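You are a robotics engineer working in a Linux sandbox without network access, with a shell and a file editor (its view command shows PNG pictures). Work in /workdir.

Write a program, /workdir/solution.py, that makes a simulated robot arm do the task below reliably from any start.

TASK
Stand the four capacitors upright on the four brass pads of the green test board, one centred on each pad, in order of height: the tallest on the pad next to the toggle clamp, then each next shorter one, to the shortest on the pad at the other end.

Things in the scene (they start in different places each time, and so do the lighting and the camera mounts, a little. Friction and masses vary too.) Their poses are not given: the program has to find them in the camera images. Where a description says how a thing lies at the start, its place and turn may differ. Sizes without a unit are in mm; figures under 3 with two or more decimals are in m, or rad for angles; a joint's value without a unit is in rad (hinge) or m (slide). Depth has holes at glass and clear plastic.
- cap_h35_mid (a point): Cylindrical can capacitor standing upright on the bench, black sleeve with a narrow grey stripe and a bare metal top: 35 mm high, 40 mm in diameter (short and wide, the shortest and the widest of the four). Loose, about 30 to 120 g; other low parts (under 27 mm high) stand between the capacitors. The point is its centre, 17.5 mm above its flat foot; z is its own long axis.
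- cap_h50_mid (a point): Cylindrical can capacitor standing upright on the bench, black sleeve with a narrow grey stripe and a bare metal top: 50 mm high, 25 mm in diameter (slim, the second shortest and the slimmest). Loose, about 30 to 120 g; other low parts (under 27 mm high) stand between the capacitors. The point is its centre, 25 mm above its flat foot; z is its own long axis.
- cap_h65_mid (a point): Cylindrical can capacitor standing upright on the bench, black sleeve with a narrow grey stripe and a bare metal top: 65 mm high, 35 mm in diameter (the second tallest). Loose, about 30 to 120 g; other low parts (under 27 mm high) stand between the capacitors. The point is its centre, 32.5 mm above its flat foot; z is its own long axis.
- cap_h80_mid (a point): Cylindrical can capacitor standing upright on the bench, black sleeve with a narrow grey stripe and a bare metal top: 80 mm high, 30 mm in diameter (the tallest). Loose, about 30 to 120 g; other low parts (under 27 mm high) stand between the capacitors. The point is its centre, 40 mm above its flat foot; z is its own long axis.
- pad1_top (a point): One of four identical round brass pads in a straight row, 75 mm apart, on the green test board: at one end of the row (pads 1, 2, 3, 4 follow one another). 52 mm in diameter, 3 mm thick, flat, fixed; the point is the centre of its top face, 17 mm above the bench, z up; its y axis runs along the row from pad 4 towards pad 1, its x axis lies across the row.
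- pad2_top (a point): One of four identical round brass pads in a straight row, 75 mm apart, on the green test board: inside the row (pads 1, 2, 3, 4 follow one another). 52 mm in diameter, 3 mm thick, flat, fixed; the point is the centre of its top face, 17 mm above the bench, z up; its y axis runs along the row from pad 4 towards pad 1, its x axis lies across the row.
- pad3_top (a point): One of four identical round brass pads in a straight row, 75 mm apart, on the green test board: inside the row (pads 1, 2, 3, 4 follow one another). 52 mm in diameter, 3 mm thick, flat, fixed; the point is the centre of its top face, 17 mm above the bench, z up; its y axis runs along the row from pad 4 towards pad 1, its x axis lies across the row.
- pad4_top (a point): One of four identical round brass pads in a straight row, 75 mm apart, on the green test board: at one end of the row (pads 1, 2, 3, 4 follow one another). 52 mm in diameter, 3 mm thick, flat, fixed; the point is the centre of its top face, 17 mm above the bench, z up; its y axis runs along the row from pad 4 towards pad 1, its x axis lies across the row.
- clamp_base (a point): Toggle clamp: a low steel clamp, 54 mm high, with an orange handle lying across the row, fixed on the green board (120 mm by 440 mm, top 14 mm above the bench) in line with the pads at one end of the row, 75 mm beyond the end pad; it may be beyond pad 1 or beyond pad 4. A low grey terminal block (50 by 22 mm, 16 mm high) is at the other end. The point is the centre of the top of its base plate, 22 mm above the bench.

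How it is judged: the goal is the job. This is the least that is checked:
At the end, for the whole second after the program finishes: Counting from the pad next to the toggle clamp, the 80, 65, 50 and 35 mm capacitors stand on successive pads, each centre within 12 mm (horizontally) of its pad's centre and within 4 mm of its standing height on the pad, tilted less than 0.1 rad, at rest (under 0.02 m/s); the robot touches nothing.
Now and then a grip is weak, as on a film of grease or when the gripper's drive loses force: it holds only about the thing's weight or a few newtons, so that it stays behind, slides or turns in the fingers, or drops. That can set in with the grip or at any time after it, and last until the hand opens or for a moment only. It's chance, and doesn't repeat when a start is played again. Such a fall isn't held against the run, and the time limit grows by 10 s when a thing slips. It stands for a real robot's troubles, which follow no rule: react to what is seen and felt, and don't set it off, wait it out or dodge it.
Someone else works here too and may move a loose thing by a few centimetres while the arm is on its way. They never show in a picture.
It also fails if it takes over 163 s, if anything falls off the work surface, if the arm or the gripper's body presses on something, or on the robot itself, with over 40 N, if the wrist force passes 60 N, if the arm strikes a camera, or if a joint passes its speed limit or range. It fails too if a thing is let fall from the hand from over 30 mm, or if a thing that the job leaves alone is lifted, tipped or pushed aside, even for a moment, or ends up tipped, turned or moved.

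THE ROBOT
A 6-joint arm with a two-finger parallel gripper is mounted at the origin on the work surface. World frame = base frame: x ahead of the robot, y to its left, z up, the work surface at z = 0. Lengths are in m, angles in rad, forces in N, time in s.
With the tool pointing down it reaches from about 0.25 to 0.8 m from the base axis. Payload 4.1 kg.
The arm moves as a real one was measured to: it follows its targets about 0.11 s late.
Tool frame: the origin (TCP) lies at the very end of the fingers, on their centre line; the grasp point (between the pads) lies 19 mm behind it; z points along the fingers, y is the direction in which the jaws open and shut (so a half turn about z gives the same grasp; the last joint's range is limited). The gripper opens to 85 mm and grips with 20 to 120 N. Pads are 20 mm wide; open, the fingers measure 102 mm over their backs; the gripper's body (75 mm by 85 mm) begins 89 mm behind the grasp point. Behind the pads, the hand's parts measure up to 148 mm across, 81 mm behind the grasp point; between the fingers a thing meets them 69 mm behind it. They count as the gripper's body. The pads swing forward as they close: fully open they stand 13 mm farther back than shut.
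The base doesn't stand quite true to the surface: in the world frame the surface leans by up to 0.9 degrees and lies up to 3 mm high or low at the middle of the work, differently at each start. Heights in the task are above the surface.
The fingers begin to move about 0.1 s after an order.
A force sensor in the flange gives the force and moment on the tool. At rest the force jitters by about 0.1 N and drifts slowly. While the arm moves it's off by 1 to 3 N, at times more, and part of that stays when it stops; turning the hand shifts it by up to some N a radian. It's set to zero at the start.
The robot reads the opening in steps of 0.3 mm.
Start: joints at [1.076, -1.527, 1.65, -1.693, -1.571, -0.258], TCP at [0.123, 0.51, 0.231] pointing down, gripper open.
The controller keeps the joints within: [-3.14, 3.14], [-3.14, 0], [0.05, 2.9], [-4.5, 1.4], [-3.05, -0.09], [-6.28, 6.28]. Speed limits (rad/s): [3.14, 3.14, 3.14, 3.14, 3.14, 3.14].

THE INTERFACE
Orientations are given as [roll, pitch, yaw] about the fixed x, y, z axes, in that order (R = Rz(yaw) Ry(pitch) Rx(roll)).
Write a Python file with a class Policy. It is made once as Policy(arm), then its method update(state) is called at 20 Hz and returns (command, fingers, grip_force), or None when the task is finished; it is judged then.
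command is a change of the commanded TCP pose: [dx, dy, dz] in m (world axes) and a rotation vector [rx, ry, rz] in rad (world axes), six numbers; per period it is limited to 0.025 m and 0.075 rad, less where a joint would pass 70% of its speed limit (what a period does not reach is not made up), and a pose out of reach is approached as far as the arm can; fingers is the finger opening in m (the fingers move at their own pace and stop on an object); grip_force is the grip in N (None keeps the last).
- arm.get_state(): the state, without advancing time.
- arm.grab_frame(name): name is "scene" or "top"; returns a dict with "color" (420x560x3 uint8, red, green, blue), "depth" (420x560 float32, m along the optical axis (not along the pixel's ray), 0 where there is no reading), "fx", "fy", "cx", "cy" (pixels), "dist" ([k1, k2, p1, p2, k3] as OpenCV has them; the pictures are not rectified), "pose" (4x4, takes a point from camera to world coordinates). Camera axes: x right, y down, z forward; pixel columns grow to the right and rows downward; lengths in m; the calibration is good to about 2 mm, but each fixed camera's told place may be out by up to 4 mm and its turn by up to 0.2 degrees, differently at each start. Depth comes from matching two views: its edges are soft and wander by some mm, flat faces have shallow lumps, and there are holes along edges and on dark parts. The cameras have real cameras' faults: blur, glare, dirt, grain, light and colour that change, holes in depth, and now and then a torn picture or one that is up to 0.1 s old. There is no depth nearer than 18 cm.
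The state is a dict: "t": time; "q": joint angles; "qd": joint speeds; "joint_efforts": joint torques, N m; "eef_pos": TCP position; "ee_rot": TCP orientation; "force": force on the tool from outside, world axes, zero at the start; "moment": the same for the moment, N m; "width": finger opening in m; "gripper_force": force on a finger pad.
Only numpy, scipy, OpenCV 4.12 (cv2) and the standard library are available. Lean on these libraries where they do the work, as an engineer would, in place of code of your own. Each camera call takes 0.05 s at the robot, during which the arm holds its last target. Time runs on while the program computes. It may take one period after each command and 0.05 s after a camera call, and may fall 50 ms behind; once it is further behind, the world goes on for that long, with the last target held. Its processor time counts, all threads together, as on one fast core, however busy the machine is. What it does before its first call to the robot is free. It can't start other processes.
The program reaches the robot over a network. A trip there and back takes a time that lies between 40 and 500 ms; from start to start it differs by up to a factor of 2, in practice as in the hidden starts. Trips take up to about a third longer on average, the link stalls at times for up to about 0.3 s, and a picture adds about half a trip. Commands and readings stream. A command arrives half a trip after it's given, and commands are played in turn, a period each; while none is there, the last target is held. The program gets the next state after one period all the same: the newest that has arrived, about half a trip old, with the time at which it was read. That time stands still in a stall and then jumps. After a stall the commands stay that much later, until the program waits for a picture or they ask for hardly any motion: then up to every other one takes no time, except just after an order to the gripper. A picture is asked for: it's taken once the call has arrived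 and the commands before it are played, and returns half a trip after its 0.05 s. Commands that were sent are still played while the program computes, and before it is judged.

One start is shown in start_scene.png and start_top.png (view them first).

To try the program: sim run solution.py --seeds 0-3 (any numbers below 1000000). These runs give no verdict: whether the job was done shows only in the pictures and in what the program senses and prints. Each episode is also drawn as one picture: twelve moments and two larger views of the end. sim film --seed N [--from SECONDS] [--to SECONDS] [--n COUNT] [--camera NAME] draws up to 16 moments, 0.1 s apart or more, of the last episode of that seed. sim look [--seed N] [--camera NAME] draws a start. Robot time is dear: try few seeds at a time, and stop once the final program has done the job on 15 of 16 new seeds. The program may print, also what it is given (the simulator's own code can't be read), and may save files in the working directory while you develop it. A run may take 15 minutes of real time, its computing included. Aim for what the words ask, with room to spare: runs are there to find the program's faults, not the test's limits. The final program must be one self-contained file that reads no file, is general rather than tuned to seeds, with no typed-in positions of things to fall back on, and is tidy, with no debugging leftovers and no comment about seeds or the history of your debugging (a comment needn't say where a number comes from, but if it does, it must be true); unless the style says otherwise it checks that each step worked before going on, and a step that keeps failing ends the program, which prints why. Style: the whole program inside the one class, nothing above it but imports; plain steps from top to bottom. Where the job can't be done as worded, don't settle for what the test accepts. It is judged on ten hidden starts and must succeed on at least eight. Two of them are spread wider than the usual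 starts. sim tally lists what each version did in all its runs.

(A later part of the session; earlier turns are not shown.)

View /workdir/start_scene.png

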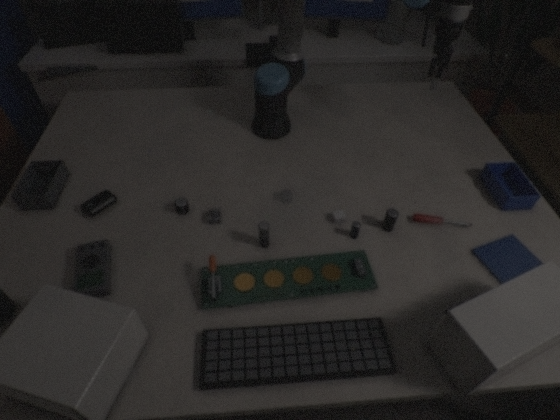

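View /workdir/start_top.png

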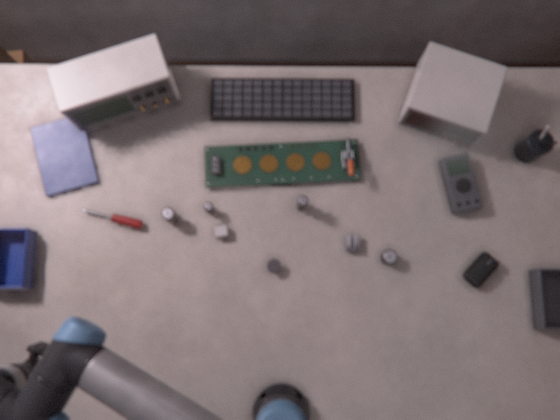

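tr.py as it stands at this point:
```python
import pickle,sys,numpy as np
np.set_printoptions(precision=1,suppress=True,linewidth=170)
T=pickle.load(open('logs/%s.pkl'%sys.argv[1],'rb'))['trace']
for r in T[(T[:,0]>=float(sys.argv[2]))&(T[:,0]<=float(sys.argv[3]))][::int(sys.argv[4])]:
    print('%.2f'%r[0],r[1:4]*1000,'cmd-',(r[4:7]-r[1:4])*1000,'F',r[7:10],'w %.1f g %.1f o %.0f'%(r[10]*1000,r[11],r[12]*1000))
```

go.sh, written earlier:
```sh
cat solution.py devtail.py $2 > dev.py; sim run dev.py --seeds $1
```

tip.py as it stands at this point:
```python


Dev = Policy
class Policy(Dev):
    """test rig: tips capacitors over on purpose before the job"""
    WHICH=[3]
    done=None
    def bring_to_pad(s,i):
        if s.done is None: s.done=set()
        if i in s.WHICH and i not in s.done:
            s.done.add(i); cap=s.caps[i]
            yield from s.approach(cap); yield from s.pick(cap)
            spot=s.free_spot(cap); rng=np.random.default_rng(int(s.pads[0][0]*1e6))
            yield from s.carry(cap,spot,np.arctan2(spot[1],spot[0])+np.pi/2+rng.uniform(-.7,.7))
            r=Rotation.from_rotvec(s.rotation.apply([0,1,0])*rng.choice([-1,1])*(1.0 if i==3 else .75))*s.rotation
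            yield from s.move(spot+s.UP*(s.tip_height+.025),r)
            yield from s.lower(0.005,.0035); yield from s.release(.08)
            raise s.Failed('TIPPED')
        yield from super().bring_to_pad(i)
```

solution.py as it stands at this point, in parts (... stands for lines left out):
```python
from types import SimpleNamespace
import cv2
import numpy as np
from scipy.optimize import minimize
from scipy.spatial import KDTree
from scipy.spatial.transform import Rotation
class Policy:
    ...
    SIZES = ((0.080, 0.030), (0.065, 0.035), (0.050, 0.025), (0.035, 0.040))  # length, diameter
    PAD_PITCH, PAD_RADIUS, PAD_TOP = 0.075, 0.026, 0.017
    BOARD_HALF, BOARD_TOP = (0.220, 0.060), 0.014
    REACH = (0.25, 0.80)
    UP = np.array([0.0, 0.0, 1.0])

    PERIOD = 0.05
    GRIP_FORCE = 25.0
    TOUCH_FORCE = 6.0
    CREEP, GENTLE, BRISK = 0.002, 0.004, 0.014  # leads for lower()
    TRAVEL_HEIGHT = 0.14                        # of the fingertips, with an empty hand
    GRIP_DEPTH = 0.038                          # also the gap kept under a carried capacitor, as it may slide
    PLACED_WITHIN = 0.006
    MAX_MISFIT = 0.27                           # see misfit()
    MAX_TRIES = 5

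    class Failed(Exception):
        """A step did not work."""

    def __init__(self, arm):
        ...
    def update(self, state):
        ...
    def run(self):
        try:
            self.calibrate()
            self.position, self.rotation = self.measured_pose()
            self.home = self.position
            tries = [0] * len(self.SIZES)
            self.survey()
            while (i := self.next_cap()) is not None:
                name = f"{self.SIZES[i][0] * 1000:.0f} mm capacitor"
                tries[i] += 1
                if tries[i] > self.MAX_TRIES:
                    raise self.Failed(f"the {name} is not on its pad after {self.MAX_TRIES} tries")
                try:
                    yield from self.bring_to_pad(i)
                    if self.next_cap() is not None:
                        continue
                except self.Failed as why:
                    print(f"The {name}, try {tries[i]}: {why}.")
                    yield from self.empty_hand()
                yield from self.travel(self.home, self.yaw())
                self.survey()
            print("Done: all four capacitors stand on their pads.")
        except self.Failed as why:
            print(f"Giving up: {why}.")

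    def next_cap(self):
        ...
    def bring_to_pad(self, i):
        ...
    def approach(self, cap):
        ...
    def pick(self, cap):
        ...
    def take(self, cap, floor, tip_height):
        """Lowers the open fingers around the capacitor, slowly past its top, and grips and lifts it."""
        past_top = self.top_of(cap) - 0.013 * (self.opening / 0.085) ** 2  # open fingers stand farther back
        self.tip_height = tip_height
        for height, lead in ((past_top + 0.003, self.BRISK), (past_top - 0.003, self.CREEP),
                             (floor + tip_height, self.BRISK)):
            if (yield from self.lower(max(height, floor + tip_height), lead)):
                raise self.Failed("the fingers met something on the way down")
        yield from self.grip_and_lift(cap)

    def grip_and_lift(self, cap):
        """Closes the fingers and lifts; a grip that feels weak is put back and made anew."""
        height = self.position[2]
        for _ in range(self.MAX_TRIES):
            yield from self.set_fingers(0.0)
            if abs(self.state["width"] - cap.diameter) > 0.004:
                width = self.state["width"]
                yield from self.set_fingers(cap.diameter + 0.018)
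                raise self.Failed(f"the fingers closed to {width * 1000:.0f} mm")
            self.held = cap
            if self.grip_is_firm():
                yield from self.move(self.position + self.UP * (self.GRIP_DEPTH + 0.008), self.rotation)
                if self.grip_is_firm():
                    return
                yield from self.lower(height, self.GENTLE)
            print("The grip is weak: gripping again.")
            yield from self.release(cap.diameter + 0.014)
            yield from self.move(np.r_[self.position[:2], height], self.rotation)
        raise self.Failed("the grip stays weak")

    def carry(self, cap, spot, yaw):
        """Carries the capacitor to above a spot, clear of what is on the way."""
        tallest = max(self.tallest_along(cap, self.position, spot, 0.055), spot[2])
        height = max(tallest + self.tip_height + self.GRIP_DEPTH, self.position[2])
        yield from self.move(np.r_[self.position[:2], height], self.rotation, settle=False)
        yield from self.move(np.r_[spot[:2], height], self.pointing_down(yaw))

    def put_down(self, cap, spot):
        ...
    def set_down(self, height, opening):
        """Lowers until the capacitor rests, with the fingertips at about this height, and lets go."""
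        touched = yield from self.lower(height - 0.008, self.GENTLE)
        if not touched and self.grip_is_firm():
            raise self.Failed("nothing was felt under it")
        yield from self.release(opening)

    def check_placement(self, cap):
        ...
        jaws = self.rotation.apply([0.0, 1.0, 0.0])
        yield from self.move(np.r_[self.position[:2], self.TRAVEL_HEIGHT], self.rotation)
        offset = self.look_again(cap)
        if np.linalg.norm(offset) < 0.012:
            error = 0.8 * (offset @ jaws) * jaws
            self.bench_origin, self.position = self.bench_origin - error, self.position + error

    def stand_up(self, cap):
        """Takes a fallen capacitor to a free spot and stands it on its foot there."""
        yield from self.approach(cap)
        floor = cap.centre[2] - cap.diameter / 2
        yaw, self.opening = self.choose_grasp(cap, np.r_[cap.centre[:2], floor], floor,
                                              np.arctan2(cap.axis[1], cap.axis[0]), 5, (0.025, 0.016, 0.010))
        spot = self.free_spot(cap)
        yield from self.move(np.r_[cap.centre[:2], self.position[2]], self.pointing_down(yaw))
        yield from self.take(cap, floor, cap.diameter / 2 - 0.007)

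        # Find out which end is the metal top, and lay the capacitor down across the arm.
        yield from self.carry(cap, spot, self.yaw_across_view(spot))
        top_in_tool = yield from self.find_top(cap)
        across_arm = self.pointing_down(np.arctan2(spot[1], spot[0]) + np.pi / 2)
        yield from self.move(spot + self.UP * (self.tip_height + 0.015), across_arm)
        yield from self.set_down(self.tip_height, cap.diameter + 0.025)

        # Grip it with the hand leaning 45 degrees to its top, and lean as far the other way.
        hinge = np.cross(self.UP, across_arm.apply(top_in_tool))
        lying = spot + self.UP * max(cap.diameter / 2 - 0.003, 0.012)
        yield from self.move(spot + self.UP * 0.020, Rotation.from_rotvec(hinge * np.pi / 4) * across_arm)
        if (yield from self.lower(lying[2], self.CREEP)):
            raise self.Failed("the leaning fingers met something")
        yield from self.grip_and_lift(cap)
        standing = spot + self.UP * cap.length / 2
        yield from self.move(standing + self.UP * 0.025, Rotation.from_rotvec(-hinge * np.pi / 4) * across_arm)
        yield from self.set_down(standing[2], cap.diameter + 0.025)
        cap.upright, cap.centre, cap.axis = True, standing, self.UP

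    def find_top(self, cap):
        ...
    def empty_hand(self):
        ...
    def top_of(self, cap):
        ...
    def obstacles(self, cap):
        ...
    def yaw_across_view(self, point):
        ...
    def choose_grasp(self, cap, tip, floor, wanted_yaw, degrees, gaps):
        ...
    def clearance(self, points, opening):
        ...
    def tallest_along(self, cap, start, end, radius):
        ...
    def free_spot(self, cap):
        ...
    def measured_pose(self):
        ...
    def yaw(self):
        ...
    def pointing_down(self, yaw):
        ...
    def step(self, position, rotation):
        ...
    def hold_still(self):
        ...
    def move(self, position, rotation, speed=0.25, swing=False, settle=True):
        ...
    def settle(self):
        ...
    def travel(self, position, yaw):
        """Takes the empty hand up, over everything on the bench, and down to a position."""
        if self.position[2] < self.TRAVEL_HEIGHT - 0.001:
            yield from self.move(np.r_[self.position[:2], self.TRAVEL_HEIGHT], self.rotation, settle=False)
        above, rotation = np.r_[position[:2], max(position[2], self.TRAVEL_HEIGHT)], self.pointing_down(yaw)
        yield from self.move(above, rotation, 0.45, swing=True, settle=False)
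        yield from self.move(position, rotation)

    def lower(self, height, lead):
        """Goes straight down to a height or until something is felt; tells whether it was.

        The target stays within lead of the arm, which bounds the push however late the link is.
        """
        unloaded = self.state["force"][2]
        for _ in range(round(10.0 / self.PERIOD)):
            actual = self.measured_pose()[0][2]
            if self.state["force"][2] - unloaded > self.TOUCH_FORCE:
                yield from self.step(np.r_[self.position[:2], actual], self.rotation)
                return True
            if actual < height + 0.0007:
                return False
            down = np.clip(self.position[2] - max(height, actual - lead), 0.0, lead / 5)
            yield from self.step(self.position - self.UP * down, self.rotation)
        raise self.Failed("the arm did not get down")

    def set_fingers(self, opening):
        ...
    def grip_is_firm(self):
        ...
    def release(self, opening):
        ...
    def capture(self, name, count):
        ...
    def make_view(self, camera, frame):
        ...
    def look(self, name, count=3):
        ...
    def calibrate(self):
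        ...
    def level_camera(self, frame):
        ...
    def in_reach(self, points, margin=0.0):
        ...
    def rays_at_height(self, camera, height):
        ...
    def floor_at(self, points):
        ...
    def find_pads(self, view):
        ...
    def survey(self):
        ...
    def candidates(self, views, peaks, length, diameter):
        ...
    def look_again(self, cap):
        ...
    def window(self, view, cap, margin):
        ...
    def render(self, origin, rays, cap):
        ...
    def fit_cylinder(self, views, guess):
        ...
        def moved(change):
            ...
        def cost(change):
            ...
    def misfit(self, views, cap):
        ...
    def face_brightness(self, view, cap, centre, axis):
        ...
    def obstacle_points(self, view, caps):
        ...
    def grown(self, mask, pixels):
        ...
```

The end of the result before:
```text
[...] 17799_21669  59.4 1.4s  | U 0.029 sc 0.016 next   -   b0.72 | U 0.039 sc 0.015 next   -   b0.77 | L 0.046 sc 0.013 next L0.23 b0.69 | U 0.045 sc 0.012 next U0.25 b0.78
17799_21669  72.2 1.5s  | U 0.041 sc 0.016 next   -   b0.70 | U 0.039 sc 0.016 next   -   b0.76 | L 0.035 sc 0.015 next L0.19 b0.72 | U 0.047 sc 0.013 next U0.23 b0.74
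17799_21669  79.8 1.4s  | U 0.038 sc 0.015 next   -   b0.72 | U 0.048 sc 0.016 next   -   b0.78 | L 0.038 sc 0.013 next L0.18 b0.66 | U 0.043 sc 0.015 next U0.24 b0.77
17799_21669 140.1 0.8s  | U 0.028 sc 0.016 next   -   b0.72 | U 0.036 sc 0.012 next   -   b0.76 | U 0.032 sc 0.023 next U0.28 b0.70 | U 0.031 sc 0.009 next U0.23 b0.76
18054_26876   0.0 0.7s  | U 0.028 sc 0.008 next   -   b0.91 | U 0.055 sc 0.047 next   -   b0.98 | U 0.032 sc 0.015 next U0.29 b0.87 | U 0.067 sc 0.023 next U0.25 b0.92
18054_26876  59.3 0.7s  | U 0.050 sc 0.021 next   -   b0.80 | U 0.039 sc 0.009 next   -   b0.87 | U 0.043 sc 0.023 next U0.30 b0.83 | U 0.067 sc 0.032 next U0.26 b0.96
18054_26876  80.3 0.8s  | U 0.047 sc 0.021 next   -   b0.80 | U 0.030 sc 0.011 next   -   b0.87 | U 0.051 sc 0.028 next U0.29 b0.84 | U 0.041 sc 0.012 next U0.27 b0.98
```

```bash
cd /workdir; cat > edit4.py <<'E'
s=open('solution.py').read()
def rep(a,b):
    global s
    assert s.count(a)==1,a
    s=s.replace(a,b)
rep("MAX_MISFIT = 0.27","MAX_MISFIT = 0.17")
rep('''            print("Done: all''','''            self.check_tops()
            print("Done: all''')
rep('''    def stand_up(self, cap):''','''    def check_tops(self):
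        """Each capacitor must show its metal top to the top camera, and not its black foot."""
        view = self.look("top", 2)
        bench = np.median(view.color[self.in_reach(view.points) & (np.abs(view.points[..., 2]) < 0.005)])
        for cap in self.caps:
            if self.face_brightness(view, cap, cap.centre + self.UP * cap.length / 2, self.UP) < 0.5 * bench:
                raise self.Failed(f"the {cap.length * 1000:.0f} mm capacitor seems to stand upside down")

    def stand_up(self, cap):''')
open('solution.py','w').write(s)
E
python3 edit4.py; sh go.sh 9 tip.py;  sed -i 's/WHICH=\[3\]/WHICH=[1]/' tip.py; sh go.sh 4 tip.py
```

```text
seed 9: ran (130.52 s, 1.46 s of it while the program computed)
  peaks (forces smoothed over 0.04 s; joint_speed as a share of its limit): {'wrist_N': 42.05, 'joint_speed': 0.52}; upsets: ['cap_h80 was moved 22 mm at 5.5 s']
  printed:
    tag 18322_30766
    0.0 survey [-125.1  245.9] m0.08 | [-183.7  401.8] m0.04 | [-112.8 -164.3] m0.03 | [-242.2 -416.4] m0.05
    6.6   refit [-21. -10.   0.] m0.04
    8.7   refit [ 0.2 -0.4  0. ] m0.01
    12.3   grip at [0.4854 0.1401 0.042 ] yaw 2.88 open 70 q6 -2.9
    20.1   touch at 8.1 above goal
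    21.5   refit [0.6 2.3 0. ] m0.02
    24.9   refit [0.  1.9 0. ] m0.01
    28.7   grip at [0.4417 0.383  0.027 ] yaw 2.63 open 75 q6 -2.1
    37.7   touch at 8.5 above goal
    39.2   refit [-0.2  1.1  0. ] m0.01
    41.8   refit [0.5 0.3 0. ] m0.01
    45.3   grip at [ 0.5071 -0.11    0.012 ] yaw -3.05 open 65 q6 -3.7
    54.7   touch at 7.7 above goal
    56.2   refit [1.6 2.3 0. ] m0.03
    59.7   refit [ 0.8 -1.4  0. ] m0.02
    63.2   grip at [ 0.372 -0.289  0.01 ] yaw 0.28 open 80 q6 -1.2
    69.5   touch at 15.7 above goal
    The 35 mm capacitor, try 1: TIPPED.
    74.9 survey [0.4 2.4] m0.04 | [0.6 0.6] m0.03 | [0.9 0.7] m0.05 | LYING[-245.  -463.5] m0.04
    81.6   refit [-3.1 -1.3 -0.3] m0.01
    86.5   grip at [ 0.3652 -0.336   0.014 ] yaw 1.54 open 65 q6 -2.6
    89.8   face 23.75 bench 80.5 [ 0.3824 -0.335   0.067 ]
    94.2   face 56.0 bench 80.5 [ 0.3822 -0.3345  0.067 ]
    96.8   touch at 9.1 above goal
    99.1   grip at [ 0.3658 -0.3408  0.017 ] yaw -2.32 open 65 q6 1.8
    105.0   touch at 6.8 above goal
    108.3   refit [-2.1 -3.4  0. ] m0.01
    111.9   grip at [ 0.3637 -0.3442  0.01  ] yaw -2.81 open 80 q6 1.8
    121.9   touch at 7.1 above goal
    123.4   refit [ 1.  -0.2  0. ] m0.01
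    127.0 survey [1.5 2.5] m0.04 | [0.1 0.9] m0.03 | [0.9 0.6] m0.05 | [ 1.8 -0.8] m0.05
    127.0   face 151.25 bench 205.0 [ 0.6329 -0.093   0.097 ]
    127.0   face 161.5 bench 205.0 [ 0.6255 -0.0198  0.082 ]
    127.0   face 158.0 bench 205.0 [0.6203 0.0546 0.067 ]
    127.0   face 176.0 bench 205.0 [0.6151 0.128  0.052 ]
    Done: all four capacitors stand on their pads.
seed 9 drawn, picture: /workdir/pics/film_14_9.png
1 run
seed 4: ran (130.3 s, 2.23 s of it while the program computed)
  peaks (forces smoothed over 0.04 s; joint_speed as a share of its limit): {'wrist_N': 54.89, 'joint_speed': 0.53}
  printed:
    tag 18522_2644
    0.0 survey [-173.2  360.1] m0.03 | [-99.8  94.6] m0.03 | [-185.2 -409.4] m0.06 | [-186.3 -354.8] m0.04
    6.0   refit [-3.5  1.2  0. ] m0.01
    9.4   grip at [0.3699 0.2853 0.042 ] yaw 2.77 open 70 q6 -2.4
    18.1   touch at 8.5 above goal
    19.3   refit [ 1.9 -1.9  0. ] m0.02
    21.3   refit [-0.4 -0.1  0. ] m0.01
    24.6   grip at [0.4558 0.0929 0.027 ] yaw 2.96 open 75 q6 -3.0
    30.5   touch at 26.9 above goal
    The 65 mm capacitor, try 1: TIPPED.
    34.1 survey [ 0.9 -1.9] m0.03 | LYING[-191.3  107.1] m0.03 | [-185.3 -409.2] m0.07 | [-186.1 -354.3] m0.04
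    39.3   refit [-2.3 -0.5 -1.3] m0.01
    43.8   grip at [0.3624 0.105  0.0109] yaw 1.89 open 60 q6 -2.0
    46.6   face 59.25 bench 55.5 [0.3888 0.1238 0.0639]
    51.1   face 22.0 bench 55.0 [0.389  0.1248 0.0639]
    54.3   touch at 8.2 above goal
    57.1   grip at [0.357  0.1303 0.0145] yaw -1.22 open 60 q6 1.9
    62.7   touch at 5.8 above goal
    66.1   refit [ 0.6 -3.3  0. ] m0.02
    69.5   grip at [0.3576 0.127  0.027 ] yaw -0.20 open 75 q6 0.2
    The 65 mm capacitor, try 2: it slipped out of the fingers.
    73.7 survey [ 0.4 -2. ] m0.04 | [-202.   134.3] m0.03 | [-185.7 -409.5] m0.04 | [-186.1 -354.4] m0.05
    78.1   refit [-0.3  0.2  0. ] m0.01
    81.2   grip at [0.3537 0.1329 0.027 ] yaw -0.20 open 75 q6 0.2
    88.2   touch at 8.2 above goal
    89.6   refit [ 0.5 -1.7  0. ] m0.03
    92.8   refit [ 2.1 -0.4  0. ] m0.02
    96.1   grip at [ 0.3817 -0.3371  0.012 ] yaw 0.34 open 65 q6 -1.3
    105.2   touch at 8.0 above goal
    106.6   refit [-4.9 -0.   0. ] m0.02
    109.5   refit [ 0.  -0.7  0. ] m0.02
    113.7   grip at [ 0.3886 -0.2079  0.01  ] yaw 0.90 open 80 q6 -1.7
    122.3   touch at 8.1 above goal
    123.7   refit [-0.7 -1.5  0. ] m0.01
    126.9 survey [ 1.1 -1.9] m0.03 | [-0.2 -2.1] m0.04 | [-2.7 -0.1] m0.08 | [-0.5 -1.7] m0.05
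    126.9   face 126.5 bench 138.5 [ 0.5477 -0.078   0.097 ]
    126.9   face 124.5 bench 138.5 [ 0.5558 -0.0037  0.082 ]
    126.9   face 112.25 bench 138.5 [0.5626 0.0727 0.067 ]
    126.9   face 121.5 bench 138.5 [0.5742 0.1455 0.052 ]
    Done: all four capacitors stand on their pads.
seed 4 drawn, picture: /workdir/pics/film_15_4.png
1 run
```

```bash
cd /workdir; cat > pk.py <<'E'
import pickle,sys,numpy as np
np.set_printoptions(precision=1,suppress=True,linewidth=170)
for tag in sys.argv[1:]:
  T=pickle.load(open('logs/%s.pkl'%tag,'rb'))['trace']; F=np.linalg.norm(T[:,7:10],axis=1); print(tag)
  for i in range(len(T)):
    if F[i]>19 and F[i]==F[max(0,i-10):i+10].max(): r=T[i]; print('  %.2f'%r[0],r[1:4]*1000,'F',r[7:10],'w %.1f g %.1f o %.0f'%(r[10]*1000,r[11],r[12]*1000))
E
python3 pk.py 18322_30766 18522_2644
```

View /workdir/pics/film_15_4.png

```text
18322_30766
  20.26 [632.4 -95.8  58.8] F [-9.2  5.5 32.6] w 28.5 g 28.7 o 50
  37.88 [626.6 -21.   44.2] F [-6.3  4.  30.2] w 33.7 g 28.4 o 55
  54.89 [620.6  54.   28.4] F [-6.  -0.4 27.2] w 23.4 g 28.5 o 45
  63.81 [ 372.  -289.    10.1] F [-6.6  1.6 22.1] w 38.3 g 25.2 o 0
  69.56 [ 367.2 -309.3   20.2] F [-2.7 -5.9 22.2] w 38.3 g 26.6 o 80
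  96.95 [ 366.7 -342.    13.7] F [-10.9  12.2  42. ] w 37.8 g 28.5 o 65
  105.11 [ 366.5 -341.2   15.6] F [-15.8   5.9  43.9] w 37.8 g 28.6 o 65
  121.97 [614.3 128.9  25.9] F [-10.9   1.9  28.3] w 38.3 g 27.6 o 60
18522_2644
  18.23 [548.  -76.6  59.2] F [-0.5  0.9 33.2] w 28.5 g 28.7 o 50
  30.55 [357.5 130.4  31.4] F [ 1.7 -4.9 21.1] w 33.7 g 26.9 o 80
  54.42 [359.3 130.4  10.3] F [-3.8  5.3 56.2] w 32.9 g 29.6 o 60
  62.77 [357.7 130.6  29.4] F [-0.3 -6.5 59.4] w 32.9 g 29.5 o 60
  88.29 [557.1  -1.9  44.1] F [-0.8  6.9 30.8] w 33.7 g 27.7 o 55
  88.29 [557.1  -1.9  44.1] F [-0.8  6.9 30.8] w 33.7 g 27.7 o 55
  88.29 [557.1  -1.9  44.1] F [-0.8  6.9 30.8] w 33.7 g 27.7 o 55
  105.30 [566.8  72.7  28.8] F [-7.1  3.1 36.3] w 23.6 g 29.2 o 45
  114.24 [ 388.7 -208.    10. ] F [-4.   5.9 20.1] w 38.3 g 25.5 o 0
  122.40 [576.  147.3  26.9] F [-6.3  1.  33.1] w 38.3 g 28.0 o 60
```

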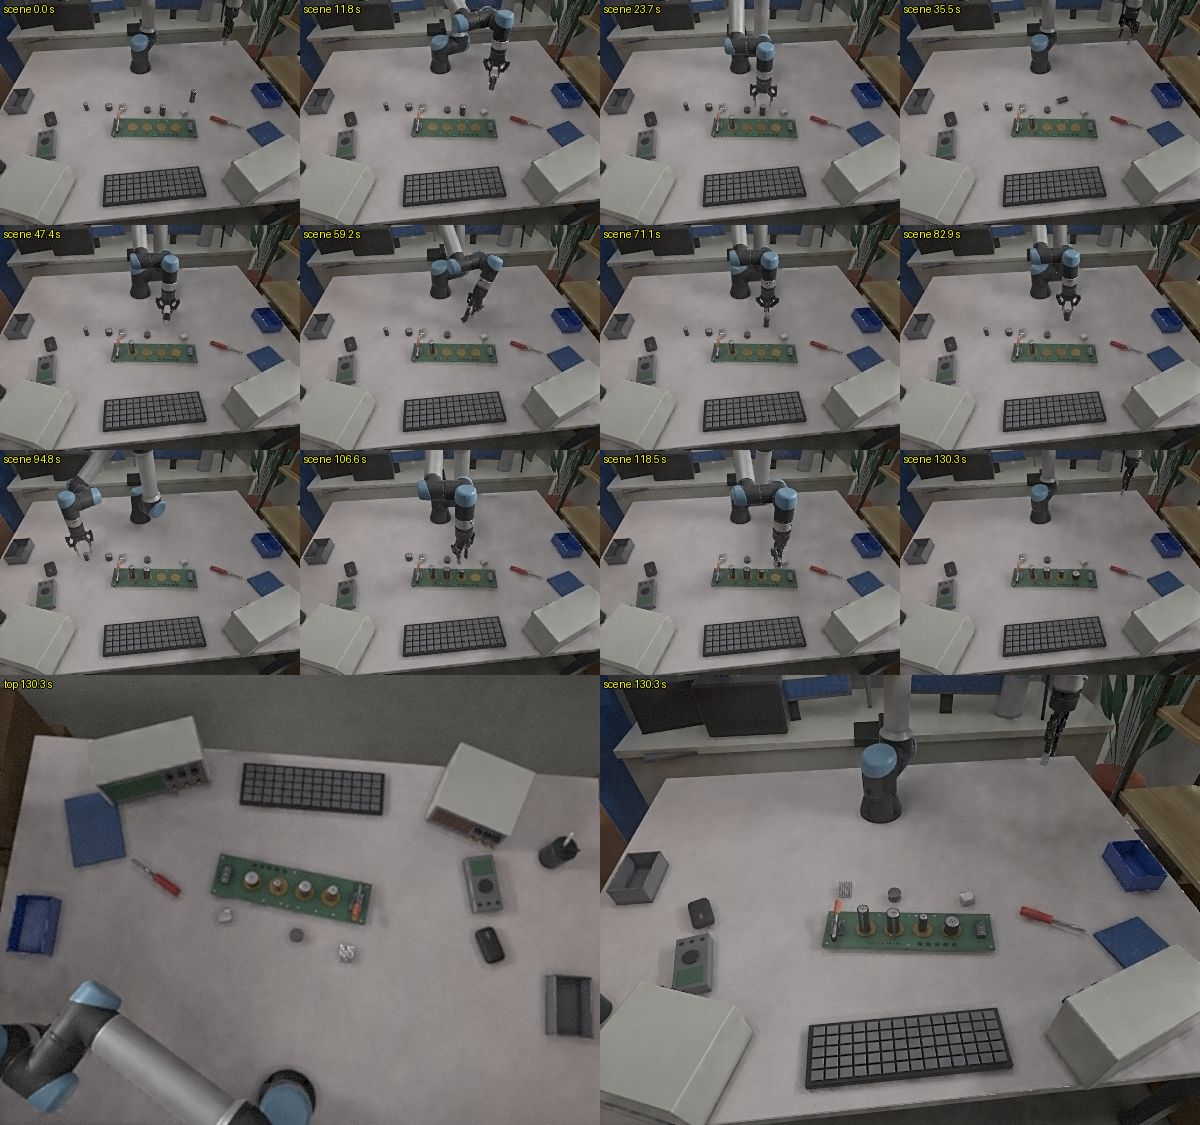

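```bash
cd /workdir; cat > edit5.py <<'E'
s=open('solution.py').read()
def rep(a,b):
    global s
    assert s.count(a)==1,a
    s=s.replace(a,b)
rep("CREEP, GENTLE, BRISK = 0.002, 0.004, 0.014  # leads","CREEP, GENTLE, BRISK = 0.0018, 0.004, 0.014  # leads")
for k in ("# of the fingertips, with an empty hand","# also the gap kept","# see misfit()"): rep(k," "+k)
rep('''        for height, lead in ((past_top + 0.003, self.BRISK), (past_top - 0.003, self.CREEP),
                             (floor + tip_height, self.BRISK)):
            if (yield from self.lower(max(height, floor + tip_height), lead)):
                raise self.Failed("the fingers met something on the way down")
''','''        if (yield from self.lower(floor + tip_height, self.BRISK, creep=(past_top - 0.003, past_top + 0.003))):
            raise self.Failed("the fingers met something on the way down")
''')
rep("self.lower(height, self.GENTLE)\n","self.lower(height, self.GENTLE, creep=(0.0, height + 0.004))\n")
rep("self.lower(height - 0.008, self.GENTLE)","self.lower(height - 0.008, self.GENTLE, creep=(0.0, height + 0.003))")
rep("self.lower(lying[2], self.CREEP)","self.lower(lying[2], self.GENTLE, creep=(0.0, 0.014))")
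rep("def lower(self, height, lead):","def lower(self, height, lead, creep):")
rep('''which bounds the push however late the link is.
''','''which bounds the push however late the link is.
        Between the two creep heights, where contact is likeliest, the lead is at its smallest.
''')
rep('''            down = np.clip(self.position[2] - max(height, actual - lead), 0.0, lead / 5)
''','''            lowest = max(height, actual - lead)
            if actual > creep[0]:
                lowest = max(lowest, min(actual, creep[1]) - self.CREEP)
            down = np.clip(self.position[2] - lowest, 0.0, lead / 5)
''')
rep("self.move(np.r_[spot[:2], height], self.pointing_down(yaw))","self.move(np.r_[spot[:2], height], self.pointing_down(yaw), 0.33)")
rep("round(10.0 / self.PERIOD)","round(12.0 / self.PERIOD)")
open('solution.py','w').write(s)
E
python3 edit5.py; sed -i 's/s.lower(0.005,.0035)/s.lower(0.005,.0035,(0,0))/' tip.py; sh go.sh 10-17 | grep -v -e face -e 'grip at'
```

```text
seed 10: ran (70.84 s, 0.88 s of it while the program computed)
  peaks (forces smoothed over 0.04 s; joint_speed as a share of its limit): {'wrist_N': 16.56, 'joint_speed': 0.53}
  printed:
    tag 18785_7067
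    0.0 survey [-94.  282.7] m0.04 | [-251.8 -187.3] m0.04 | [-231.8  242.7] m0.03 | [-150.4 -177.1] m0.04
    6.2   refit [-2.2  0.7  0. ] m0.01
    16.5   touch at 8.4 above goal
    17.6   refit [2.1 1.3 0. ] m0.01
    22.1   refit [ 0.5 -1.6  0. ] m0.02
    33.4   touch at 7.5 above goal
    34.7   refit [-0.8 -2.6  0. ] m0.02
    37.7   refit [-0.7  0.4  0. ] m0.01
    47.9   touch at 8.2 above goal
    49.4   refit [0.1 0.5 0. ] m0.03
    52.2   refit [-0.8  0.1  0. ] m0.01
    62.7   touch at 7.8 above goal
    64.1   refit [-0.2  0.6  0. ] m0.02
    67.5 survey [2.  1.4] m0.03 | [-1.2 -1.9] m0.05 | [-0.9  0.2] m0.05 | [ 0.3 -0.4] m0.04
    Done: all four capacitors stand on their pads.
seed 11: ran (95.65 s, 0.95 s of it while the program computed)
  peaks (forces smoothed over 0.04 s; joint_speed as a share of its limit): {'wrist_N': 13.98, 'joint_speed': 0.52}
  printed:
    tag 18785_7070
    0.0 survey [-267.6  439. ] m0.05 | [-226.  -165.7] m0.04 | [-186.6 -422.3] m0.04 | [-284.5   12.9] m0.07
    6.3   refit [-2.7  0.8  0. ] m0.01
    19.5   touch at 8.3 above goal
    20.8   refit [ 1.3 -4.2  0. ] m0.02
    23.1   refit [-1.3 -0.7  0. ] m0.02
    37.3   touch at 8.7 above goal
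    38.7   refit [-8.9 -1.1  0. ] m0.06
    41.0   refit [ 0.5 -0.2  0. ] m0.04
    52.6   touch at 8.2 above goal
    54.1   refit [-1.4 -2.6  0. ] m0.06
    57.6   refit [-0.4  2.   0. ] m0.02
    70.7   touch at 8.7 above goal
    72.2   refit [ 0.4 -0.9  0. ] m0.02
    75.1   refit [-1.7  0.9  0. ] m0.05
    86.5   touch at 8.7 above goal
    87.9   refit [ 0.5 -0.7  0. ] m0.01
    91.8 survey [ 2.9 -4.3] m0.04 | [ 1.6 -2.4] m0.05 | [ 1.3 -2. ] m0.05 | [ 1.3 -0.8] m0.05
    Done: all four capacitors stand on their pads.
seed 12: ran (88.67 s, 1.12 s of it while the program computed)
  peaks (forces smoothed over 0.04 s; joint_speed as a share of its limit): {'wrist_N': 14.45, 'joint_speed': 0.51}
  printed:
    tag 18785_7068
    0.0 survey [-116.4  -10.9] m0.04 | [-262.7 -208. ] m0.03 | [-114.3  139. ] m0.05 | [-338.3  267.5] m0.06
    7.4   refit [ 0.5 -0.2  0. ] m0.01
    17.1   touch at 7.8 above goal
    18.3   refit [-0.4  0.1  0. ] m0.03
    20.8   refit [-1.4  0.2  0. ] m0.01
    The 65 mm capacitor, try 1: it slipped out of the fingers.
    30.0 survey [-1.4 -0.6] m0.04 | [-263.4 -206.8] m0.03 | [-114.4  139. ] m0.05 | [-338.   267.2] m0.05
    36.1   refit [-0.9  0.1  0. ] m0.01
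    48.0   touch at 7.4 above goal
    49.4   refit [0.7 0.4 0. ] m0.02
    52.2   refit [ 1.3 -0.9  0. ] m0.04
    62.6   touch at 7.8 above goal
    64.1   refit [0.  1.8 0. ] m0.03
    67.6   refit [-1.1  0.3  0. ] m0.01
    79.7   touch at 7.3 above goal
    81.1   refit [0.4 1.  0. ] m0.01
    85.1 survey [-0.7  0.4] m0.05 | [0.7 0.2] m0.03 | [-0.1  1.9] m0.06 | [0.3 1. ] m0.04
    Done: all four capacitors stand on their pads.
seed 13: ran (76.03 s, 1.38 s of it while the program computed)
  peaks (forces smoothed over 0.04 s; joint_speed as a share of its limit): {'wrist_N': 14.49, 'joint_speed': 0.5}; upsets: ['cap_h80 was moved 32 mm at 4.7 s']
  printed:
    tag 18785_7073
    0.0 survey [-190.5  241.7] m0.05 | [-235.9 -406.7] m0.04 | [-104.9  154.8] m0.03 | [-189.3  -49.5] m0.05
    6.0   refit [ 22.1 -97.5   0. ] m0.42
    The 80 mm capacitor, try 1: it is not where it should be.
    9.0 survey [-208.   215.3] m0.03 | [-236.2 -406.4] m0.03 | [-104.9  154.1] m0.03 | [-189.   -50.3] m0.04
    13.0   refit [-1.  -0.3  0. ] m0.01
    25.4   touch at 7.5 above goal
    26.8   refit [ 1.5 -0.3  0. ] m0.02
    30.5   refit [-2.8 -1.6  0. ] m0.01
    The 65 mm capacitor, try 1: it slipped out of the fingers.
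    43.8 survey [ 2.5 -0.8] m0.03 | [-235.4 -406.1] m0.03 | [-104.5  154.5] m0.04 | [-189.2  -50.3] m0.05
    50.2   refit [-3.5 -1.3  0. ] m0.01
    The 65 mm capacitor, try 2: nothing was felt under it.
    Giving up: nothing was felt under it.
seed 14: ran (70.33 s, 0.78 s of it while the program computed)
  peaks (forces smoothed over 0.04 s; joint_speed as a share of its limit): {'wrist_N': 15.4, 'joint_speed': 0.53}
  printed:
    tag 18903_17253
    0.0 survey [-240.9  202. ] m0.04 | [-220.1  -72.4] m0.04 | [-232.8 -127.2] m0.04 | [-235.5  157.7] m0.04
    5.4   refit [-0.8  1.8  0. ] m0.01
    15.8   touch at 8.1 above goal
    17.2   refit [1.8 1.3 0. ] m0.02
    19.4   refit [-0.8  0.9  0. ] m0.01
    32.9   touch at 7.8 above goal
    34.2   refit [-2.5  2.4  0. ] m0.04
    36.9   refit [-1.4  0.2  0. ] m0.01
    47.1   touch at 7.7 above goal
    48.4   refit [ 0.4 -0.3  0. ] m0.02
    51.2   refit [-0.6 -0.4  0. ] m0.02
    61.1   touch at 8.1 above goal
    62.5   refit [ 1.6 -0.2  0. ] m0.01
    67.1 survey [1.9 1.3] m0.05 | [-2.3  2. ] m0.04 | [-0.7 -1. ] m0.04 | [ 1.2 -0.6] m0.05
    Done: all four capacitors stand on their pads.
seed 15: ran (80.04 s, 0.86 s of it while the program computed)
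  peaks (forces smoothed over 0.04 s; joint_speed as a share of its limit): {'wrist_N': 15.49, 'joint_speed': 0.54}
  printed:
    tag 18921_19159
    0.0 survey [-320.9  148.6] m0.04 | [-261.3 -342.1] m0.03 | [-172.3   35.6] m0.04 | [-207.9  229.4] m0.05
    6.2   refit [ 0.4 -0.4  0. ] m0.01
    18.5   touch at 8.4 above goal
    19.8   refit [3.5 1.6 0. ] m0.02
    23.3   refit [-1.8  0.7  0. ] m0.01
    40.0   touch at 7.4 above goal
    41.3   refit [0.6 2.1 0. ] m0.03
    43.7   refit [-1.7 -0.8  0. ] m0.01
    54.2   touch at 8.1 above goal
    55.8   refit [0.9 0.1 0. ] m0.03
    58.4   refit [ 0.7 -0.1  0. ] m0.01
    70.5   touch at 8.7 above goal
    71.9   refit [-0.   0.6  0. ] m0.01
    76.6 survey [1.8 1.8] m0.05 | [1.1 1.9] m0.04 | [0.8 0.3] m0.06 | [0.5 0.3] m0.03
    Done: all four capacitors stand on their pads.
seed 16: ran (70.21 s, 0.9 s of it while the program computed)
  peaks (forces smoothed over 0.04 s; joint_speed as a share of its limit): {'wrist_N': 12.43, 'joint_speed': 0.52}; upsets: ['cap_h80 was moved 20 mm at 4.0 s']
  printed:
    tag 18922_19264
    0.0 survey [-201.9  169.2] m0.04 | [-135.9 -429.8] m0.05 | [-141.7 -130.8] m0.03 | [-208.9  270.3] m0.05
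    5.4   refit [19.3 -5.2  0. ] m0.01
    7.1   refit [ 0.3 -0.   0. ] m0.01
    17.9   touch at 8.0 above goal
    19.1   refit [1.3 0.4 0. ] m0.02
    23.0   refit [-0.3  2.3  0. ] m0.02
    33.8   touch at 8.2 above goal
    35.1   refit [ 0.4 -0.4  0. ] m0.04
    37.3   refit [2.2 2.  0. ] m0.01
    47.2   touch at 8.1 above goal
    48.5   refit [-1.8 -1.2  0. ] m0.02
    51.2   refit [-0.6 -1.6  0. ] m0.02
    61.6   touch at 8.1 above goal
    63.0   refit [-0.5 -0.1  0. ] m0.01
    67.1 survey [0.7 0.3] m0.05 | [ 0.7 -0.3] m0.04 | [ 0.3 -0.6] m0.04 | [ 0.2 -0.7] m0.04
    Done: all four capacitors stand on their pads.
seed 17: ran (83.63 s, 1.04 s of it while the program computed)
  peaks (forces smoothed over 0.04 s; joint_speed as a share of its limit): {'wrist_N': 15.39, 'joint_speed': 0.51}
  printed:
    tag 18925_19343
    0.0 survey [-155.7   89.6] m0.04 | [-187.9 -339.3] m0.04 | [-128.5  233.8] m0.04 | [-226.7  -58.8] m0.03
    6.4   refit [-3.1  0.7  0. ] m0.01
    16.3   touch at 8.1 above goal
    17.5   refit [2.5 3.1 0. ] m0.01
    20.0   refit [-0.5 -0.5  0. ] m0.01
    The 65 mm capacitor, try 1: it slipped out of the fingers.
    29.3 survey [2. 3.] m0.05 | [-187.4 -339.3] m0.03 | [-128.5  233.5] m0.04 | [-226.8  -59.1] m0.05
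    35.9   refit [-0.8 -0.4  0. ] m0.01
    47.0   touch at 7.9 above goal
    48.6   refit [-0.3  1.3  0. ] m0.03
    51.5   refit [-1.2  0.8  0. ] m0.02
    61.9   touch at 8.2 above goal
    63.3   refit [-0.8 -0.4  0. ] m0.03
    65.8   refit [-0.1 -0.7  0. ] m0.01
    75.4   touch at 8.0 above goal
    76.8   refit [-0.2 -1.4  0. ] m0.02
    80.4 survey [2.2 2.6] m0.04 | [-0.7  1.3] m0.04 | [-0.4 -0.8] m0.06 | [-0.8 -0.7] m0.04
    Done: all four capacitors stand on their pads.
seed 10 drawn, picture: /workdir/pics/film_23_10.png
seed 11 drawn, picture: /workdir/pics/film_23_11.png
seed 12 drawn, picture: /workdir/pics/film_23_12.png
seed 13 drawn, picture: /workdir/pics/film_23_13.png
seed 14 drawn, picture: /workdir/pics/film_23_14.png
seed 15 drawn, picture: /workdir/pics/film_23_15.png
seed 16 drawn, picture: /workdir/pics/film_23_16.png
seed 17 drawn, picture: /workdir/pics/film_23_17.png
8 run
```

```bash
cd /workdir; python3 tr.py 18785_7073 33 41 6;echo;  python3 tr.py 18785_7073 53 76 8; sim film --seed 13 --from 52 --to 76 --n 12
```

View /workdir/pics/film_23_13.png

```text
33.01 [ 432.4 -334.7   86.1] cmd- [-0.3 -0.2  0. ] F [ 1.8 -1.7  0.7] w 75.0 g 0.0 o 75
33.30 [ 432.1 -334.9   86.1] cmd- [-0.3 -0.2  0. ] F [ 0.5 -1.   0.2] w 75.0 g 0.0 o 75
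33.60 [ 431.8 -335.1   86.1] cmd- [-0.3 -0.2 -0. ] F [ 0.8 -0.1  0.3] w 75.0 g 0.0 o 75
33.90 [ 431.4 -335.3   86.1] cmd- [-0.3 -0.2  0. ] F [ 1.6  1.3 -0.2] w 75.0 g 0.0 o 75
34.17 [ 431.2 -335.4   86.1] cmd- [-0.3 -0.2 -0. ] F [1.2 2.1 0.9] w 75.0 g 0.0 o 75
34.47 [ 431.  -335.6   86.1] cmd- [-0.2 -0.1 -0. ] F [ 1.3  1.4 -0.3] w 75.0 g 0.0 o 75
34.81 [ 430.8 -335.7   86.1] cmd- [-0.1 -0.  -0. ] F [ 2.1  2.1 -0. ] w 75.0 g 0.0 o 75
35.10 [ 430.7 -335.7   86.1] cmd- [-0. -0. -0.] F [ 2.8  2.4 -0.2] w 75.0 g 0.0 o 75
35.40 [ 430.7 -335.7   86. ] cmd- [ -0.    0.  -13.9] F [2.5 2.3 0.5] w 75.0 g 0.0 o 75
35.71 [ 430.7 -335.7   72.8] cmd- [  0.  -0. -14.] F [2.5 2.5 0.8] w 75.0 g 0.0 o 75
36.01 [ 430.7 -335.7   59. ] cmd- [-0.   0.  -2.9] F [ 2.3  1.8 -0.7] w 75.0 g 0.0 o 75
36.31 [ 430.7 -335.7   55.8] cmd- [-0.   0.  -1.8] F [3.  2.6 0.5] w 75.0 g 0.0 o 75
36.61 [ 430.7 -335.7   54.3] cmd- [ 0.  -0.  -1.8] F [ 2.9  2.4 -0.4] w 75.0 g 0.0 o 75
36.90 [ 430.7 -335.7   52.5] cmd- [ 0.  -0.  -1.8] F [2.5 2.8 0.2] w 75.0 g 0.0 o 75
37.21 [ 430.7 -335.7   50.6] cmd- [  0.   -0.  -11.8] F [1.7 2.2 0.6] w 75.0 g 0.0 o 75
37.50 [ 430.7 -335.7   39.3] cmd- [  0.   -0.  -12.3] F [2.  2.3 0.2] w 75.0 g 0.0 o 75
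37.81 [ 430.6 -335.6   27.8] cmd- [ 0.1 -0.1 -0.8] F [ 1.2  2.5 -0.2] w 75.0 g 0.0 o 75
38.10 [ 430.7 -335.7   27. ] cmd- [ 0. -0.  0.] F [ 1.8  2.5 -0. ] w 75.0 g 0.0 o 0
38.41 [ 430.8 -335.9   27.3] cmd- [-0.2  0.2 -0.3] F [1.9 2.4 3.3] w 33.7 g 25.4 o 0
38.70 [ 430.7 -335.8   27.1] cmd- [-0.   0.1 22.9] F [ 2.5  2.1 -0. ] w 34.7 g 3.6 o 0
38.98 [ 430.6 -335.6   46.7] cmd- [ 0.1 -0.2 26.3] F [ 2.7  2.2 -1.1] w 34.7 g 2.2 o 0
39.28 [ 430.8 -335.8   72.8] cmd- [-0.1  0.1 27.9] F [ 1.7  2.2 -0.2] w 0.0 g 0.0 o 0
39.58 [ 430.8 -335.9   93.6] cmd- [ 0.2  0.5 46.5] F [1.7 2.2 0.9] w 0.0 g 0.0 o 0
39.91 [ 431.  -336.   136.7] cmd- [12.6 18.2  5.1] F [3.  2.4 0.5] w 0.0 g 0.0 o 0
40.21 [ 438.4 -325.2  141. ] cmd- [33.  52.3  4.9] F [1.6 2.5 0.5] w 0.0 g 0.0 o 0
40.51 [ 462.3 -288.5  144.5] cmd- [42.7 88.8  7.9] F [ 1.2  2.  -0.8] w 0.0 g 0.0 o 0
40.81 [ 495.4 -223.7  150.2] cmd- [ 36.4 123.8  10.3] F [ 2.2  2.  -0.9] w 0.0 g 0.0 o 0

53.01 [ 430.7 -335.1   52.1] cmd- [ 0.   0.  -1.8] F [1.9 2.8 0.5] w 75.0 g 0.0 o 75
53.42 [ 430.8 -335.2   47.2] cmd- [ -0.1   0.1 -14. ] F [2.5 2.5 0.6] w 75.0 g 0.0 o 75
53.83 [ 430.6 -335.1   28.8] cmd- [ 0.1 -0.1 -1.8] F [ 2.4  3.  -0.6] w 75.0 g 0.0 o 75
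54.22 [ 430.7 -335.1   27. ] cmd- [ 0. -0. -0.] F [2.8 2.4 0.2] w 63.0 g 0.0 o 0
54.62 [ 430.8 -335.3   27.2] cmd- [-0.1  0.2  6.5] F [2.8 2.8 3.3] w 33.7 g 25.2 o 0
55.03 [ 430.6 -335.    50.7] cmd- [ 0.1 -0.1 22.3] F [ 2.1  2.1 -0.6] w 33.7 g 25.0 o 0
55.41 [ 430.7 -335.1   72.9] cmd- [ 0.  -0.  20.4] F [ 2.6  1.4 -2.1] w 33.7 g 25.0 o 0
55.83 [ 431.  -335.    98.8] cmd- [ 9.6 16.7  1.2] F [ 2.   1.6 -0.5] w 33.7 g 25.0 o 0
56.23 [ 448.7 -304.4   99.9] cmd- [32.5 55.5  0.1] F [ 1.7  1.3 -1.7] w 33.7 g 25.0 o 0
56.63 [ 496.1 -224.1   99.9] cmd- [46.  78.8  0.1] F [ 2.   1.9 -0.9] w 33.7 g 25.0 o 0
57.03 [ 559.1 -116.9  100. ] cmd- [46.1 79.2  0. ] F [ 2.2  1.8 -1.6] w 33.7 g 25.0 o 0
57.43 [619.4 -13.8  99.9] cmd- [32.9 56.4  0.1] F [ 1.7  2.5 -1.5] w 33.7 g 25.0 o 0
57.83 [659.6  55.2  99.9] cmd- [10.1 17.1  0.1] F [ 1.7  2.1 -0.4] w 33.7 g 25.0 o 0
58.73 [669.6  72.3  99.9] cmd- [  0.1  -0.  -11.6] F [ 1.2  1.1 -0.3] w 33.7 g 25.0 o 0
59.12 [669.4  72.3  82.5] cmd- [ 0.2 -0.  -1.3] F [ 1.2  1.5 -0.8] w 33.7 g 25.0 o 0
59.52 [669.6  72.3  79.2] cmd- [ 0.1 -0.  -3.9] F [ 1.4  2.8 -0.7] w 33.7 g 25.0 o 0
59.93 [669.6  72.3  73.8] cmd- [ 0.1 -0.  -3.7] F [ 1.2  1.1 -0.4] w 33.7 g 25.0 o 0
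60.33 [669.5  72.3  68.7] cmd- [ 0.1 -0.  -4. ] F [ 1.3  1.6 -1. ] w 33.7 g 25.0 o 0
60.73 [669.6  72.3  63.5] cmd- [ 0.1 -0.  -4. ] F [ 1.3  1.5 -0.3] w 33.7 g 25.0 o 0
61.12 [669.6  72.3  58.9] cmd- [ 0.1 -0.  -4. ] F [ 1.2  1.9 -0.8] w 33.7 g 25.0 o 0
61.52 [669.6  72.3  53.6] cmd- [ 0.1 -0.  -4. ] F [ 0.9  2.1 -0.5] w 33.7 g 25.0 o 0
61.92 [669.6  72.3  48.4] cmd- [ 0.1 -0.  -3.2] F [ 1.6  1.5 -0.8] w 33.7 g 25.0 o 0
62.33 [669.6  72.3  44.9] cmd- [ 0.1 -0.  -1.8] F [1.4 1.6 0.2] w 33.7 g 25.0 o 0
62.72 [669.8  72.4  42.6] cmd- [-0.1 -0.1 -1.8] F [1.2 2.7 3.9] w 33.7 g 26.3 o 0
63.11 [669.8  72.4  40.5] cmd- [-0.1 -0.1 -1.8] F [1.3 2.7 3.7] w 33.7 g 27.6 o 0
63.53 [669.8  72.4  38.3] cmd- [-0.1 -0.1 -1.8] F [0.7 2.5 3.2] w 33.7 g 29.2 o 0
63.92 [669.8  72.4  36.4] cmd- [-0.1 -0.1  5.9] F [1.1 3.1 3.5] w 33.7 g 30.6 o 0
64.33 [669.4  72.3  62.1] cmd- [ 0.2  0.  51.3] F [ 1.5  2.2 -1.5] w 33.7 g 30.2 o 0
64.73 [669.6  72.3 108.8] cmd- [-44.2   5.3   6.2] F [ 1.5  1.2 -2.4] w 33.7 g 30.2 o 0
65.12 [646.   75.1 114.8] cmd- [-139.1   16.8    0.2] F [ 3.6  1.7 -0.9] w 33.7 g 30.2 o 0
65.52 [542.4  87.6 115.2] cmd- [-126.9   15.3   -0.2] F [ 2.1  1.8 -0.7] w 33.7 g 30.2 o 0
65.92 [432.2 100.9 115.2] cmd- [-25.2   3.   -0.2] F [ 1.1  1.6 -0.3] w 33.7 g 30.2 o 0
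66.33 [406.9 103.9 115. ] cmd- [ 0.  -0.  -3.2] F [ 1.8  2.7 -1.1] w 33.7 g 30.2 o 0
66.72 [406.9 103.9 110.7] cmd- [ 0.1 -0.  -4. ] F [ 0.4  1.7 -0.9] w 33.7 g 30.2 o 0
67.12 [406.9 103.9 105.3] cmd- [ 0.1 -0.  -4. ] F [ 0.7  1.3 -0.6] w 33.7 g 30.2 o 0
67.53 [406.9 103.9  99.8] cmd- [ 0.1 -0.  -4. ] F [ 1.8  2.  -0.5] w 33.7 g 30.2 o 0
67.91 [406.9 103.9  95. ] cmd- [ 0.1 -0.  -4. ] F [ 1.   1.7 -0.8] w 33.7 g 30.2 o 0
68.33 [406.9 103.9  89.6] cmd- [ 0.1 -0.  -3.7] F [ 1.1  1.8 -0.1] w 33.7 g 30.2 o 0
68.72 [406.9 103.9  84.3] cmd- [ 0.1 -0.  -4. ] F [ 1.3  1.9 -0.6] w 33.7 g 30.2 o 0
69.13 [406.9 103.9  79.1] cmd- [ 0.1 -0.  -4. ] F [ 1.7  1.2 -0.4] w 33.7 g 30.2 o 0
69.51 [406.9 103.9  74. ] cmd- [ 0.1 -0.  -4. ] F [ 1.6  1.8 -0.2] w 33.7 g 30.2 o 0
69.92 [406.9 103.9  68.6] cmd- [ 0.1 -0.  -4. ] F [ 1.6  2.  -0.3] w 33.7 g 30.2 o 0
70.33 [406.9 103.9  63.5] cmd- [ 0.1 -0.  -3.9] F [ 1.2  1.4 -0.2] w 33.7 g 30.2 o 0
70.73 [406.8 103.9  58.3] cmd- [ 0.1 -0.  -3.7] F [ 1.5  1.3 -0.6] w 33.7 g 30.2 o 0
71.10 [406.9 103.9  53.5] cmd- [ 0.1 -0.  -4. ] F [ 1.6  1.7 -0.6] w 33.7 g 30.2 o 0
71.53 [406.8 103.9  48.1] cmd- [ 0.1 -0.  -4. ] F [ 1.7  2.  -0.4] w 33.7 g 30.2 o 0
71.92 [406.9 103.9  43.1] cmd- [ 0.1 -0.  -4. ] F [1.3 1.8 0.9] w 33.7 g 30.2 o 0
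72.33 [406.9 103.9  37.7] cmd- [ 0.1 -0.  -3.7] F [ 0.9  1.7 -0.3] w 33.7 g 30.2 o 0
72.72 [406.9 103.9  33. ] cmd- [ 0.1 -0.  -4. ] F [ 1.3  1.4 -0.6] w 33.7 g 30.2 o 0
73.11 [406.8 103.9  28.3] cmd- [ 0.1 -0.  -1.8] F [ 1.2  1.5 -1.3] w 33.7 g 30.2 o 0
73.51 [406.8 103.9  26. ] cmd- [ 0.1 -0.  -1.8] F [ 1.4  1.4 -1.1] w 33.7 g 30.2 o 0
73.93 [406.9 103.9  23.3] cmd- [ 0.1 -0.  -1.8] F [ 0.9  1.3 -1.2] w 33.7 g 30.2 o 0
74.33 [406.9 103.9  20.8] cmd- [ 0.1 -0.  -1.8] F [ 1.8  1.7 -0.7] w 33.7 g 30.2 o 0
picture: /workdir/pics/part_1_13.png
```

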